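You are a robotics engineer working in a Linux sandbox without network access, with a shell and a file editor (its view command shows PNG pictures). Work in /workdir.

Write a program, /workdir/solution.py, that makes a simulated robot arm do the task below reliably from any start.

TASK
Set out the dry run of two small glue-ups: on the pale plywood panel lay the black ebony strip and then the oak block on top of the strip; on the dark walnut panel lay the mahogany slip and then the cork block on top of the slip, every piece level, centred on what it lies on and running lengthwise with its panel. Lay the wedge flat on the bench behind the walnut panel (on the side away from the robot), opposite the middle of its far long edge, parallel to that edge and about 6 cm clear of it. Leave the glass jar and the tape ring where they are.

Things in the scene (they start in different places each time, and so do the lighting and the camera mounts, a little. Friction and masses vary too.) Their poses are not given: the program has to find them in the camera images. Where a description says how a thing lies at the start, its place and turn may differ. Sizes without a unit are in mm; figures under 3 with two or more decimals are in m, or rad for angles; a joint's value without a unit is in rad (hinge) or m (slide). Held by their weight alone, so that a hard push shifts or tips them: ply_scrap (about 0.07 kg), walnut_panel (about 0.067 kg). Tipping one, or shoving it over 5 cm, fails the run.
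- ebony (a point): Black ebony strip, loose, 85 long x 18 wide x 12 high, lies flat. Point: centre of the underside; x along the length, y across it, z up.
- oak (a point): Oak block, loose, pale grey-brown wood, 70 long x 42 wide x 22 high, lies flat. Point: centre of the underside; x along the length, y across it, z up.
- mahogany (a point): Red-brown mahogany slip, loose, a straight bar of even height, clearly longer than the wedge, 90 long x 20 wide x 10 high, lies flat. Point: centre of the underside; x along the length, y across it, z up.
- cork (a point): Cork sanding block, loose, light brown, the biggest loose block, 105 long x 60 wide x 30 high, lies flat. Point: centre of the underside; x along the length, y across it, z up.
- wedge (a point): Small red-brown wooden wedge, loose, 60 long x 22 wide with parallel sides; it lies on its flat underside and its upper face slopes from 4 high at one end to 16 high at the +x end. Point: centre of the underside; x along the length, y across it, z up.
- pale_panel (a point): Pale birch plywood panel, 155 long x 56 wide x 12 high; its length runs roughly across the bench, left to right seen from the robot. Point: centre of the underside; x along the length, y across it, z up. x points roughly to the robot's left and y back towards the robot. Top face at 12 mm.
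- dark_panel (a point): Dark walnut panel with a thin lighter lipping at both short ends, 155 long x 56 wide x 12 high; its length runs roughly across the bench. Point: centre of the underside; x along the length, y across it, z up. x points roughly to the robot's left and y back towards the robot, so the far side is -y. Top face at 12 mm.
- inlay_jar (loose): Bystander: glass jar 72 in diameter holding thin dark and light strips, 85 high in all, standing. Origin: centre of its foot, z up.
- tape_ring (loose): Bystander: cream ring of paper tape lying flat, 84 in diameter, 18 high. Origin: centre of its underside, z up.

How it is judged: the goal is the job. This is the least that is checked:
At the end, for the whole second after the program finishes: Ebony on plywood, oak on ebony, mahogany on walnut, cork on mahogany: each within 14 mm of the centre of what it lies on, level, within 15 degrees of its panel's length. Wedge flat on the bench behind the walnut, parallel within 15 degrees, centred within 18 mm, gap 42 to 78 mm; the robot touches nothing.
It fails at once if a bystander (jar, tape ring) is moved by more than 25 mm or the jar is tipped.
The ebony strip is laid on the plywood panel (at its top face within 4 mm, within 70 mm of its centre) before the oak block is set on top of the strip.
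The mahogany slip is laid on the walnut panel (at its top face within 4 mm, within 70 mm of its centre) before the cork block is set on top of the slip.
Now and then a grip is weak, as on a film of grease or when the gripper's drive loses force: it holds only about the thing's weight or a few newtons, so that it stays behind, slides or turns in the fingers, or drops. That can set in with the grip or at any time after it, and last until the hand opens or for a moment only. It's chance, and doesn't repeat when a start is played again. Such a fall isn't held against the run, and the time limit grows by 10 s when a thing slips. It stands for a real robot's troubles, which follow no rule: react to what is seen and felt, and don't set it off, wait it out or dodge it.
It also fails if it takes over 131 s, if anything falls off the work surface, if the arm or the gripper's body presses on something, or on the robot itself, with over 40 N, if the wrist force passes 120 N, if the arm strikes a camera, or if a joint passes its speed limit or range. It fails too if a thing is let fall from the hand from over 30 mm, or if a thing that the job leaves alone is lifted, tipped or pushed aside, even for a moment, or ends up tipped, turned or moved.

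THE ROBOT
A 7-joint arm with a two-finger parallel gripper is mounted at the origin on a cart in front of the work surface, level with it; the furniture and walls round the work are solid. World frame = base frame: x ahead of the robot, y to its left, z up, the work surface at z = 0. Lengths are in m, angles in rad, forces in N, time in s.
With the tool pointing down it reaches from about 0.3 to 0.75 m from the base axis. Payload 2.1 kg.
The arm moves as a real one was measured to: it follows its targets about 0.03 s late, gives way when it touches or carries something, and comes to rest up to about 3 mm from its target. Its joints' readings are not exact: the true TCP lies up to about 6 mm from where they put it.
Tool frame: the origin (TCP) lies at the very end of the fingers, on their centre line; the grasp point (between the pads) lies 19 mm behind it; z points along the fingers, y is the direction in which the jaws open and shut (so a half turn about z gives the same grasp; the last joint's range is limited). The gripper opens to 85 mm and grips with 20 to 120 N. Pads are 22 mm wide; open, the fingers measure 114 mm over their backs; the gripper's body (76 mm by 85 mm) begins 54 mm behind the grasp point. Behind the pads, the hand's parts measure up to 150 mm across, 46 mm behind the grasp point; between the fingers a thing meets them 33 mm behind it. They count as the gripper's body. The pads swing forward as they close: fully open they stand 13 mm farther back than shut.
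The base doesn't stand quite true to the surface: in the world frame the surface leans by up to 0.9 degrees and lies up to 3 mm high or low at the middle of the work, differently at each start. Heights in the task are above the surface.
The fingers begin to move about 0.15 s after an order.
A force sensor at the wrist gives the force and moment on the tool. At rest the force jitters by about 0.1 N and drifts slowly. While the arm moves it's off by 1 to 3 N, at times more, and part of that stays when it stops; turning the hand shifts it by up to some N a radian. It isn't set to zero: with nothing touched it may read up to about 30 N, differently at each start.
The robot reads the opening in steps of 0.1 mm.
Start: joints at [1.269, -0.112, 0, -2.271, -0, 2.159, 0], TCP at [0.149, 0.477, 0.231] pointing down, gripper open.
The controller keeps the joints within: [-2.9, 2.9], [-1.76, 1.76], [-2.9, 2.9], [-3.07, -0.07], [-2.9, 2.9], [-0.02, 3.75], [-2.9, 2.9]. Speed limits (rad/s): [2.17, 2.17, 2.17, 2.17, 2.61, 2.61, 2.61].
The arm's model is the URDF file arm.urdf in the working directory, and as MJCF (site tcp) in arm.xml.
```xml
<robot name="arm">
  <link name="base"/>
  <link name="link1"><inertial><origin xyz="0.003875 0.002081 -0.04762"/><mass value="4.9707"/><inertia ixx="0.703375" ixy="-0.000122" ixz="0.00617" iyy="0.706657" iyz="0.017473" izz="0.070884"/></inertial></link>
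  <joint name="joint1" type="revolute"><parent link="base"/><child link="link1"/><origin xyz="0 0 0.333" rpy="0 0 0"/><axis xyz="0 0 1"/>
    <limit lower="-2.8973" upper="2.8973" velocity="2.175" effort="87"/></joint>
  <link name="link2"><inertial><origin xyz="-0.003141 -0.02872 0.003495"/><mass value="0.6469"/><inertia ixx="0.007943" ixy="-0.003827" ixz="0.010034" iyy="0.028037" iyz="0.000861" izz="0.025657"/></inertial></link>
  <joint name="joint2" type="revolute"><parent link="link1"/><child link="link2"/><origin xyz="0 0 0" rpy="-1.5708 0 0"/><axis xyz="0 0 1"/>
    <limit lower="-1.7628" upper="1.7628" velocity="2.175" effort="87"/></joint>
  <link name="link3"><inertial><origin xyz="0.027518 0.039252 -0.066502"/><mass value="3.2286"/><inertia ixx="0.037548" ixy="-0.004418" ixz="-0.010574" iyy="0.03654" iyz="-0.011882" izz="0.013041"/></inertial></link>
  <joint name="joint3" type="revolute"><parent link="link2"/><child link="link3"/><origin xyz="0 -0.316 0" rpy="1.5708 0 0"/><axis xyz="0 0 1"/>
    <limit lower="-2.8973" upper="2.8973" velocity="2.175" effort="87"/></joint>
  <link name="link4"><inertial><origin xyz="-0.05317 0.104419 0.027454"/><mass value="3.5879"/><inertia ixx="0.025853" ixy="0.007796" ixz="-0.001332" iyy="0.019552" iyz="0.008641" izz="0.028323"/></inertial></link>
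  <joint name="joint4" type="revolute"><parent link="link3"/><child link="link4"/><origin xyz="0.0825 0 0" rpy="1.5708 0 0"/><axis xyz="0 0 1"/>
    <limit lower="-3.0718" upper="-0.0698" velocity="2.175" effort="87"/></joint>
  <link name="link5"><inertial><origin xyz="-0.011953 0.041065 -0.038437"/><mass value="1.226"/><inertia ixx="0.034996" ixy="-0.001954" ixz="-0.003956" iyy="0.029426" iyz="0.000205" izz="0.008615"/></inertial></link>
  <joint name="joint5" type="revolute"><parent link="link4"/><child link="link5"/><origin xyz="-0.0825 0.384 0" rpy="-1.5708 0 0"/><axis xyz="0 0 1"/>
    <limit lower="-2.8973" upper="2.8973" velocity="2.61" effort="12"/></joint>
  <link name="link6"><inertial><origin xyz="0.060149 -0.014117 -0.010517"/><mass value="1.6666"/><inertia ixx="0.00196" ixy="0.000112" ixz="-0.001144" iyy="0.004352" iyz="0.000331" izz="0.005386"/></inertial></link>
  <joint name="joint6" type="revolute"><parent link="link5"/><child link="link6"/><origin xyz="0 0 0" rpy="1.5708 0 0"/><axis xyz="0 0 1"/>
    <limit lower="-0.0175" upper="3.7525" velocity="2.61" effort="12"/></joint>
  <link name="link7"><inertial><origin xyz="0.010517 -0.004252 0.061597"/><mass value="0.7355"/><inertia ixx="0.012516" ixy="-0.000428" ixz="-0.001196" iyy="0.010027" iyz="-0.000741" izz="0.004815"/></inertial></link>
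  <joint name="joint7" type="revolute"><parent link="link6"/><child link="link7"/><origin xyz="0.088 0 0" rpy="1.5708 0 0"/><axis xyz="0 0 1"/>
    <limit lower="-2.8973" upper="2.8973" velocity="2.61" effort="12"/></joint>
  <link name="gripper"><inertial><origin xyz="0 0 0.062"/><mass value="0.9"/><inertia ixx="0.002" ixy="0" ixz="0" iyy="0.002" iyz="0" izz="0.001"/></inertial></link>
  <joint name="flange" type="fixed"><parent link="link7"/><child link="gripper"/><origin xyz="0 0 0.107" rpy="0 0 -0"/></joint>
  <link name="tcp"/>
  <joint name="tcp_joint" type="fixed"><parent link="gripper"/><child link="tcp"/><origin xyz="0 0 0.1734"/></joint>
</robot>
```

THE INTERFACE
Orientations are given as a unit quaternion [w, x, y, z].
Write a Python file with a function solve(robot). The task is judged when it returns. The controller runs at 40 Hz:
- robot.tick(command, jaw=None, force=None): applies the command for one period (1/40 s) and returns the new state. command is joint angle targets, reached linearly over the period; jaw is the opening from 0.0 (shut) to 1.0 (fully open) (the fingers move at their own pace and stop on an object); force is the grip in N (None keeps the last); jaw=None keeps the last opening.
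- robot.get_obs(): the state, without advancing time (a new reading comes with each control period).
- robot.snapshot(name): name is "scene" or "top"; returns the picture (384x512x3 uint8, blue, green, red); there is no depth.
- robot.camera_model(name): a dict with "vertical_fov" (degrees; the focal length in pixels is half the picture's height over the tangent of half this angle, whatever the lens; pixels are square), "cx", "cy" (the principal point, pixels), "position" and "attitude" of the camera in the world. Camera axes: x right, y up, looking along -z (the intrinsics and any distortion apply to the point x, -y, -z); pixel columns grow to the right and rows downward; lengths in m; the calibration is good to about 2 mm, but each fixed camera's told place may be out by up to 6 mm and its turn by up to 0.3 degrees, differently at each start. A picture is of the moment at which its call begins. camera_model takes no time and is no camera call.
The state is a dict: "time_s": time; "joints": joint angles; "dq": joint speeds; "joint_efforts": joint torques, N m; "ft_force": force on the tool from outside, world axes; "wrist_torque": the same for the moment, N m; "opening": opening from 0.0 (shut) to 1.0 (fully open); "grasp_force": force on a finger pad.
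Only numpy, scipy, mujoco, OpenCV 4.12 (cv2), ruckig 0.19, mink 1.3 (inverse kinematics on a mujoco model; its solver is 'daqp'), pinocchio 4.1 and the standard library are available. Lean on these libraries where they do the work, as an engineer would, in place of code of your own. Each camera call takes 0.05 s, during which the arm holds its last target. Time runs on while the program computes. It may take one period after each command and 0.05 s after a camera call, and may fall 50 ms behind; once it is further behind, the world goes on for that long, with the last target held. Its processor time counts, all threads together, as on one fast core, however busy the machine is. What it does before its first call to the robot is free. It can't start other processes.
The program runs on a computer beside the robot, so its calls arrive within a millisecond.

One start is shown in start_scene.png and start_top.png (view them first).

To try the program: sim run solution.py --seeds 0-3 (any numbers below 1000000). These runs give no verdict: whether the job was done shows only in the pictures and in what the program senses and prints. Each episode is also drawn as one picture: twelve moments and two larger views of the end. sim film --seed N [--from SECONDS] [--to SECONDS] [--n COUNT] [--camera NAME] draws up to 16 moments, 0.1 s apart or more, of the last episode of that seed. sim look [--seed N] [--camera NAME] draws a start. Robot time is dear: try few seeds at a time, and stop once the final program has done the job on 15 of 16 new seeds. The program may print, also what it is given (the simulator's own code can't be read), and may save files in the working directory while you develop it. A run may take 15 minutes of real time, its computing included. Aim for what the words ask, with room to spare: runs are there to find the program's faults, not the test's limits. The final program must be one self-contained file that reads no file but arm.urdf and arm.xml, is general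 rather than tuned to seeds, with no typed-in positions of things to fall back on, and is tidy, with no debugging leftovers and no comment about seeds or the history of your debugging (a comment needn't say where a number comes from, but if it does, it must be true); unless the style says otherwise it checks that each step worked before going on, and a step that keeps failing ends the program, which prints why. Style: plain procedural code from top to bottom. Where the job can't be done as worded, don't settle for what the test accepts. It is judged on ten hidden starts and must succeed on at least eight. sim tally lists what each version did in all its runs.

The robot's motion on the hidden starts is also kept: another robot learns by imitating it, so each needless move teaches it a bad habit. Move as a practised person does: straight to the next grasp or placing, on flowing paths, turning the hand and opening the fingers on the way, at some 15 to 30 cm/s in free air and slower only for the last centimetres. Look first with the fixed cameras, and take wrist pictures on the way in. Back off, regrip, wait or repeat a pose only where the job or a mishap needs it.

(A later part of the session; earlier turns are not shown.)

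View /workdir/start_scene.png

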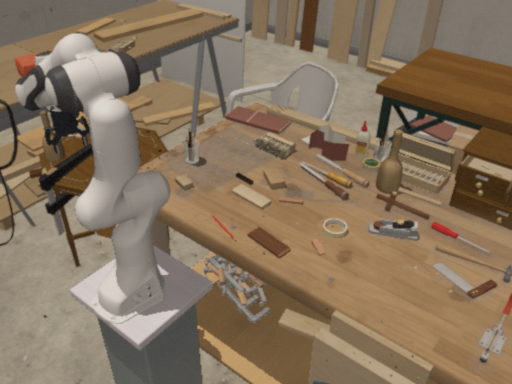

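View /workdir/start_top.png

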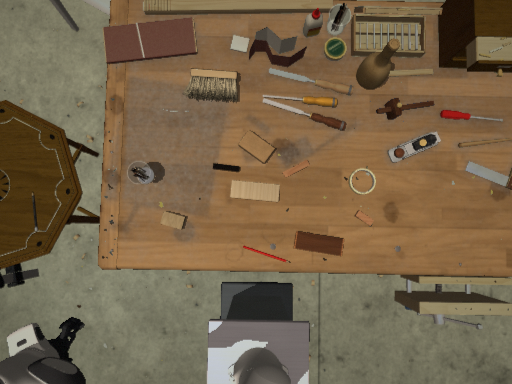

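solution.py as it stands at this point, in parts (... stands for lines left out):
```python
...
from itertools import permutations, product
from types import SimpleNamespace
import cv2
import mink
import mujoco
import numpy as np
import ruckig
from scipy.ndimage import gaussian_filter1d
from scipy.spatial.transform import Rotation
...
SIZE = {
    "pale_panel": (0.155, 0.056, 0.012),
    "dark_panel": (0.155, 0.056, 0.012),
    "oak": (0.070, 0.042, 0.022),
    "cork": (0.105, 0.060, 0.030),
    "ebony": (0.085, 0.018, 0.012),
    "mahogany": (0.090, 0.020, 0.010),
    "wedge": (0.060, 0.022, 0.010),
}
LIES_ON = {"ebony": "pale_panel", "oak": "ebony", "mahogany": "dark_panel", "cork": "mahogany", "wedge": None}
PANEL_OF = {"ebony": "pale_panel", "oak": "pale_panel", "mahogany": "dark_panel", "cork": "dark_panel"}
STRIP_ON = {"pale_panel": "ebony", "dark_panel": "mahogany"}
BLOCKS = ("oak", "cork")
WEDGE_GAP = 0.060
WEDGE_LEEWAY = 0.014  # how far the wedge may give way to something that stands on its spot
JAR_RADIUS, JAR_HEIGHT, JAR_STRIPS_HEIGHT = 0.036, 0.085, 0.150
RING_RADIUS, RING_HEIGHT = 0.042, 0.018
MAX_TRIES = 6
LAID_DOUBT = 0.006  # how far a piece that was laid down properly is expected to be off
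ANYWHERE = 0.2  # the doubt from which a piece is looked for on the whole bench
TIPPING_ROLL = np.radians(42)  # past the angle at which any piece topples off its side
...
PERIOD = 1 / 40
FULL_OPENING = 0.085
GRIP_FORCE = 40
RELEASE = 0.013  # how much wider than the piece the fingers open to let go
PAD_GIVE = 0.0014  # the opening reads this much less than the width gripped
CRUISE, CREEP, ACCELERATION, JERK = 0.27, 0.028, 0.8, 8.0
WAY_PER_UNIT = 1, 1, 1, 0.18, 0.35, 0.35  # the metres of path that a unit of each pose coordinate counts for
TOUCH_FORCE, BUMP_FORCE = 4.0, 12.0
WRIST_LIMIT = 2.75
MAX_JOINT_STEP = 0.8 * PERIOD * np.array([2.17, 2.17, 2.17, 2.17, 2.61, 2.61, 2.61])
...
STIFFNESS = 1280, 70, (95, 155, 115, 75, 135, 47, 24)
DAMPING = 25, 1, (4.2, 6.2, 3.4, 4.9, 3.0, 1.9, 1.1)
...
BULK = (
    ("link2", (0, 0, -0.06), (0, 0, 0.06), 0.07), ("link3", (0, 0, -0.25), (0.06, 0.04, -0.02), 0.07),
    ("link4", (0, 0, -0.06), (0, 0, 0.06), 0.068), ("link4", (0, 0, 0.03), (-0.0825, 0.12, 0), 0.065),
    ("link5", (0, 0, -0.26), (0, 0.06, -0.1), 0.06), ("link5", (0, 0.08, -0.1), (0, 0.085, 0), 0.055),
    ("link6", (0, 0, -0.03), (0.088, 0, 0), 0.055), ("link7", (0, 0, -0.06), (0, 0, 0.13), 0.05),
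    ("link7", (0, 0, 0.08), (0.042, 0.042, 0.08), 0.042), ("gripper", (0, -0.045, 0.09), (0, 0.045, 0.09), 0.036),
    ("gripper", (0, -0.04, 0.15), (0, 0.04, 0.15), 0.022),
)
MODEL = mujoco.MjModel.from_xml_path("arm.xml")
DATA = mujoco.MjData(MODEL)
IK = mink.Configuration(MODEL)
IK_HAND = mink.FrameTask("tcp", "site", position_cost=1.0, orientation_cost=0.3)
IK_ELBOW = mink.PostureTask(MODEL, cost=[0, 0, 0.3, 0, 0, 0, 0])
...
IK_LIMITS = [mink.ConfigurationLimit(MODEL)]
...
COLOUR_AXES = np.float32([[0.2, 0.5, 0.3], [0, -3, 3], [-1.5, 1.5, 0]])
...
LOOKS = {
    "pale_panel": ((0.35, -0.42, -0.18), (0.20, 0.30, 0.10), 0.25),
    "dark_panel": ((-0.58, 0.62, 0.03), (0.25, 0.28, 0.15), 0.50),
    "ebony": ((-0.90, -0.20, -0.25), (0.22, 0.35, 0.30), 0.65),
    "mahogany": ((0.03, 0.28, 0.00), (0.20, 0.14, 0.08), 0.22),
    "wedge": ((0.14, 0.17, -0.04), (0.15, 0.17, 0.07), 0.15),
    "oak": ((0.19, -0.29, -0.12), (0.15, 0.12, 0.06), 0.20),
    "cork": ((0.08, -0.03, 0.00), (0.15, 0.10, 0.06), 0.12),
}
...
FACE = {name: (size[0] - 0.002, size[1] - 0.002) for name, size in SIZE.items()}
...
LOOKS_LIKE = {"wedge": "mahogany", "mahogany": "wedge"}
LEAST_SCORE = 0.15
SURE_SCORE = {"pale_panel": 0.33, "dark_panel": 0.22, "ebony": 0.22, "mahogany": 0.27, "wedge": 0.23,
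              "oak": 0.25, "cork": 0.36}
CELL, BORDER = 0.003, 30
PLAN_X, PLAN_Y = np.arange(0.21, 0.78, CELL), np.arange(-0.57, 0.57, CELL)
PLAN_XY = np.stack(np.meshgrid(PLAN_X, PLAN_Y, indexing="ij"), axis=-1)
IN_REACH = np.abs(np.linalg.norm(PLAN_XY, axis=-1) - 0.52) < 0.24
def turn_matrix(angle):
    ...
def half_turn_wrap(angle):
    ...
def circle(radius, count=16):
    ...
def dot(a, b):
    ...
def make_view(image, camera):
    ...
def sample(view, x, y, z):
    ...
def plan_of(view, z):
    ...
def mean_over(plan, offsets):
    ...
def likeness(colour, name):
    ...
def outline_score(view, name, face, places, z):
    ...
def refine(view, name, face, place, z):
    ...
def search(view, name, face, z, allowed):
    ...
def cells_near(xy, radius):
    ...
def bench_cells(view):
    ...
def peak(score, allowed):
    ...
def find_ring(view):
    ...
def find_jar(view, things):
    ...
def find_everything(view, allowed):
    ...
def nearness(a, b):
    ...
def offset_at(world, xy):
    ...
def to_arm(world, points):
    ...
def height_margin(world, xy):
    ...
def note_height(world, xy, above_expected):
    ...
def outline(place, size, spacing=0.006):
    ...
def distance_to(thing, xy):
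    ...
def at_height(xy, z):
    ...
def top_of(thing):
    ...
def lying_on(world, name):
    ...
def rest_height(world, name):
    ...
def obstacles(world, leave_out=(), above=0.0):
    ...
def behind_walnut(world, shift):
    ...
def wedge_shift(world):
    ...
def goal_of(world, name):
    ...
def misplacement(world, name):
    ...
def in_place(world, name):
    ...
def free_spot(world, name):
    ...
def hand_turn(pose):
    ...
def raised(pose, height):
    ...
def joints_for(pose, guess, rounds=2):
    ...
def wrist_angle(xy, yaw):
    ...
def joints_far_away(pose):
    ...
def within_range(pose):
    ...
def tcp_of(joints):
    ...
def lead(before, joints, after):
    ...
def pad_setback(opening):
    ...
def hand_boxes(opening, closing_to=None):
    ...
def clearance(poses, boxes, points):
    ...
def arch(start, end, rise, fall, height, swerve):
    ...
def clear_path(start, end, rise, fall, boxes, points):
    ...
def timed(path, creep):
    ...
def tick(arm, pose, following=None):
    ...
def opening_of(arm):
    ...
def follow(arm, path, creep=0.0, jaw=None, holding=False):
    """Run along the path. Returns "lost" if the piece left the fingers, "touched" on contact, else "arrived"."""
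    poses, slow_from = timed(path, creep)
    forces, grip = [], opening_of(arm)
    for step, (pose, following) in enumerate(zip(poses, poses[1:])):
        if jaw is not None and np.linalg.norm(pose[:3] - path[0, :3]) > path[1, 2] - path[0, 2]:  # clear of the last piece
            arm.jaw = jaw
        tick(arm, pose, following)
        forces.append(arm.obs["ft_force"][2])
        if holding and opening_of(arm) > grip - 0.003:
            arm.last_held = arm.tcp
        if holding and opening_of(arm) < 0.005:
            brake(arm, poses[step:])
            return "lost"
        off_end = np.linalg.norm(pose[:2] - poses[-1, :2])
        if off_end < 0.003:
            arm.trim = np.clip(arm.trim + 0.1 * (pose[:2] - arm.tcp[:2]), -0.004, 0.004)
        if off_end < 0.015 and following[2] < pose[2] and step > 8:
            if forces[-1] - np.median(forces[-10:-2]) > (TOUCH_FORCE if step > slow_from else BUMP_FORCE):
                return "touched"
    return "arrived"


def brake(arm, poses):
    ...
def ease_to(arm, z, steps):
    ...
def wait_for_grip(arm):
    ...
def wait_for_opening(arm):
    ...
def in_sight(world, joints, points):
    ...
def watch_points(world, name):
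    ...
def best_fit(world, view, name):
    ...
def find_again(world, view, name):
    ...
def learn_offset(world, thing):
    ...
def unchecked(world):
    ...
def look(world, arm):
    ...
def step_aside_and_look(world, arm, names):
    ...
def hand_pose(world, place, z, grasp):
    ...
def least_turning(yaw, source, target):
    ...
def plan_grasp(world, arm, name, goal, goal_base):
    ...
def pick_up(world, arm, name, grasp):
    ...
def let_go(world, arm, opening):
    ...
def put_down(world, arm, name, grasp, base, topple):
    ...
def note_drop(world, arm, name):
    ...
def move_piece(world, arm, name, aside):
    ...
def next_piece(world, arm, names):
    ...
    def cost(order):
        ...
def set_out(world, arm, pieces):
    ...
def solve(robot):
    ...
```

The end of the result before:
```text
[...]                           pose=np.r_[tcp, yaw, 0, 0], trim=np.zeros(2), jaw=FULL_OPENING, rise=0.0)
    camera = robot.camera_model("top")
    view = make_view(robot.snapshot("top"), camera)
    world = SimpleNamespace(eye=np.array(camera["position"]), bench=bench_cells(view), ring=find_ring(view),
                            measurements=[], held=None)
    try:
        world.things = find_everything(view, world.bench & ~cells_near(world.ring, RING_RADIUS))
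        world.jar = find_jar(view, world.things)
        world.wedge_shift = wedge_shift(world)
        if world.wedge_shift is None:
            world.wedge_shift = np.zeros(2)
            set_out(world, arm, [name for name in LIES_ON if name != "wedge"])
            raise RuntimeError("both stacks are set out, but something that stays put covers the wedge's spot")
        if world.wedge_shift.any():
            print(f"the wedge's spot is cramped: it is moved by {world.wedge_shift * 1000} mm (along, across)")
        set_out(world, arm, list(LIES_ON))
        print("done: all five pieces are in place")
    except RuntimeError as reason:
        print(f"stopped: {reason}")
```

```bash
cd /workdir; python3 - <<'E'
s=open('solution.py').read()
a='''        if jaw is not None and np.linalg.norm(pose[:3] - path[0, :3]) > path[1, 2] - path[0, 2]:  # clear of the last piece
'''
assert a in s
s=s.replace(a,'''        risen = np.linalg.norm(pose[:3] - path[0, :3]) > path[1, 2] - path[0, 2]
        if jaw is not None and risen:
''').replace('''    """Run along the path. Returns "lost" if the piece left the fingers, "touched" on contact, else "arrived"."""''','''    """Run along the path, setting the fingers to `jaw` once they are clear of the last piece.

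    Returns "lost" if the piece left the fingers, "touched" on contact, else "arrived".
    """''')
open('solution.py','w').write(s)
E
cat > ends.py <<'E'
import sys,glob,cv2,numpy as np
rows=[]
for s in sys.argv[1:]:
    f=max(glob.glob(f'pics/film_*_{s}.png'),key=lambda f:int(f.split('_')[1]));i=cv2.imread(f)
    r=cv2.resize(np.hstack([i[820:995,110:490],i[825:1000,770:1100]]),None,fx=2.5,fy=2.5,interpolation=cv2.INTER_CUBIC)
    rows.append(cv2.putText(r,s,(8,26),0,.9,(255,255,255),2))
cv2.imwrite('m.png',np.vstack(rows))
E
sim run solution.py --seeds 1000-1003; python3 ends.py 1000 1001 1002 1003
```

View /workdir/m.png

```text
seed 1000: ran (27.43 s, 0.41 s of it while the program computed)
  peaks (forces smoothed over 0.04 s; joint_speed as a share of its limit): {'wrist_N': 10.79, 'joint_speed': 0.52}
  printed:
    mahogany seen +2.0 mm along, -1.7 mm across and +0.7 deg from its goal
    ebony seen -1.0 mm along, -2.3 mm across and -1.5 deg from its goal
    wedge seen -0.1 mm along, +0.8 mm across and -0.5 deg from its goal
    cork seen +0.6 mm along, +0.1 mm across and +0.9 deg from its goal
    oak seen +1.1 mm along, -4.8 mm across and -1.3 deg from its goal
    done: all five pieces are in place
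seed 1001: ran (26.03 s, 0.41 s of it while the program computed)
  peaks (forces smoothed over 0.04 s; joint_speed as a share of its limit): {'wrist_N': 8.42, 'joint_speed': 0.5}
  printed:
    ebony seen +2.1 mm along, +1.5 mm across and -0.7 deg from its goal
    oak seen +1.0 mm along, -0.2 mm across and +0.4 deg from its goal
    mahogany seen -0.2 mm along, -2.3 mm across and +0.0 deg from its goal
    wedge seen -1.8 mm along, -0.3 mm across and -0.5 deg from its goal
    cork seen -1.6 mm along, +0.4 mm across and +0.3 deg from its goal
    done: all five pieces are in place
seed 1002: ran (29.5 s, 0.4 s of it while the program computed)
  peaks (forces smoothed over 0.04 s; joint_speed as a share of its limit): {'wrist_N': 9.64, 'joint_speed': 0.45}
  printed:
    ebony seen -1.6 mm along, -4.4 mm across and +0.0 deg from its goal
    mahogany seen -3.1 mm along, +1.3 mm across and +1.8 deg from its goal
    oak seen -0.9 mm along, -1.6 mm across and +2.5 deg from its goal
    wedge seen -1.4 mm along, -0.6 mm across and -3.2 deg from its goal
    cork seen +0.8 mm along, -0.2 mm across and +0.9 deg from its goal
    done: all five pieces are in place
seed 1003: ran (26.73 s, 0.43 s of it while the program computed)
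  peaks (forces smoothed over 0.04 s; joint_speed as a share of its limit): {'wrist_N': 9.89, 'joint_speed': 0.6}
  printed:
    mahogany seen +2.1 mm along, -1.6 mm across and +0.3 deg from its goal
    ebony seen -2.4 mm along, +0.8 mm across and +1.5 deg from its goal
    cork seen -0.5 mm along, -0.8 mm across and +0.0 deg from its goal
    oak seen -1.0 mm along, -0.3 mm across and +0.6 deg from its goal
    wedge seen -1.8 mm along, +0.7 mm across and -1.2 deg from its goal
    done: all five pieces are in place
seed 1000 drawn, picture: /workdir/pics/film_22_1000.png
seed 1001 drawn, picture: /workdir/pics/film_22_1001.png
seed 1002 drawn, picture: /workdir/pics/film_22_1002.png
seed 1003 drawn, picture: /workdir/pics/film_22_1003.png
4 run
```

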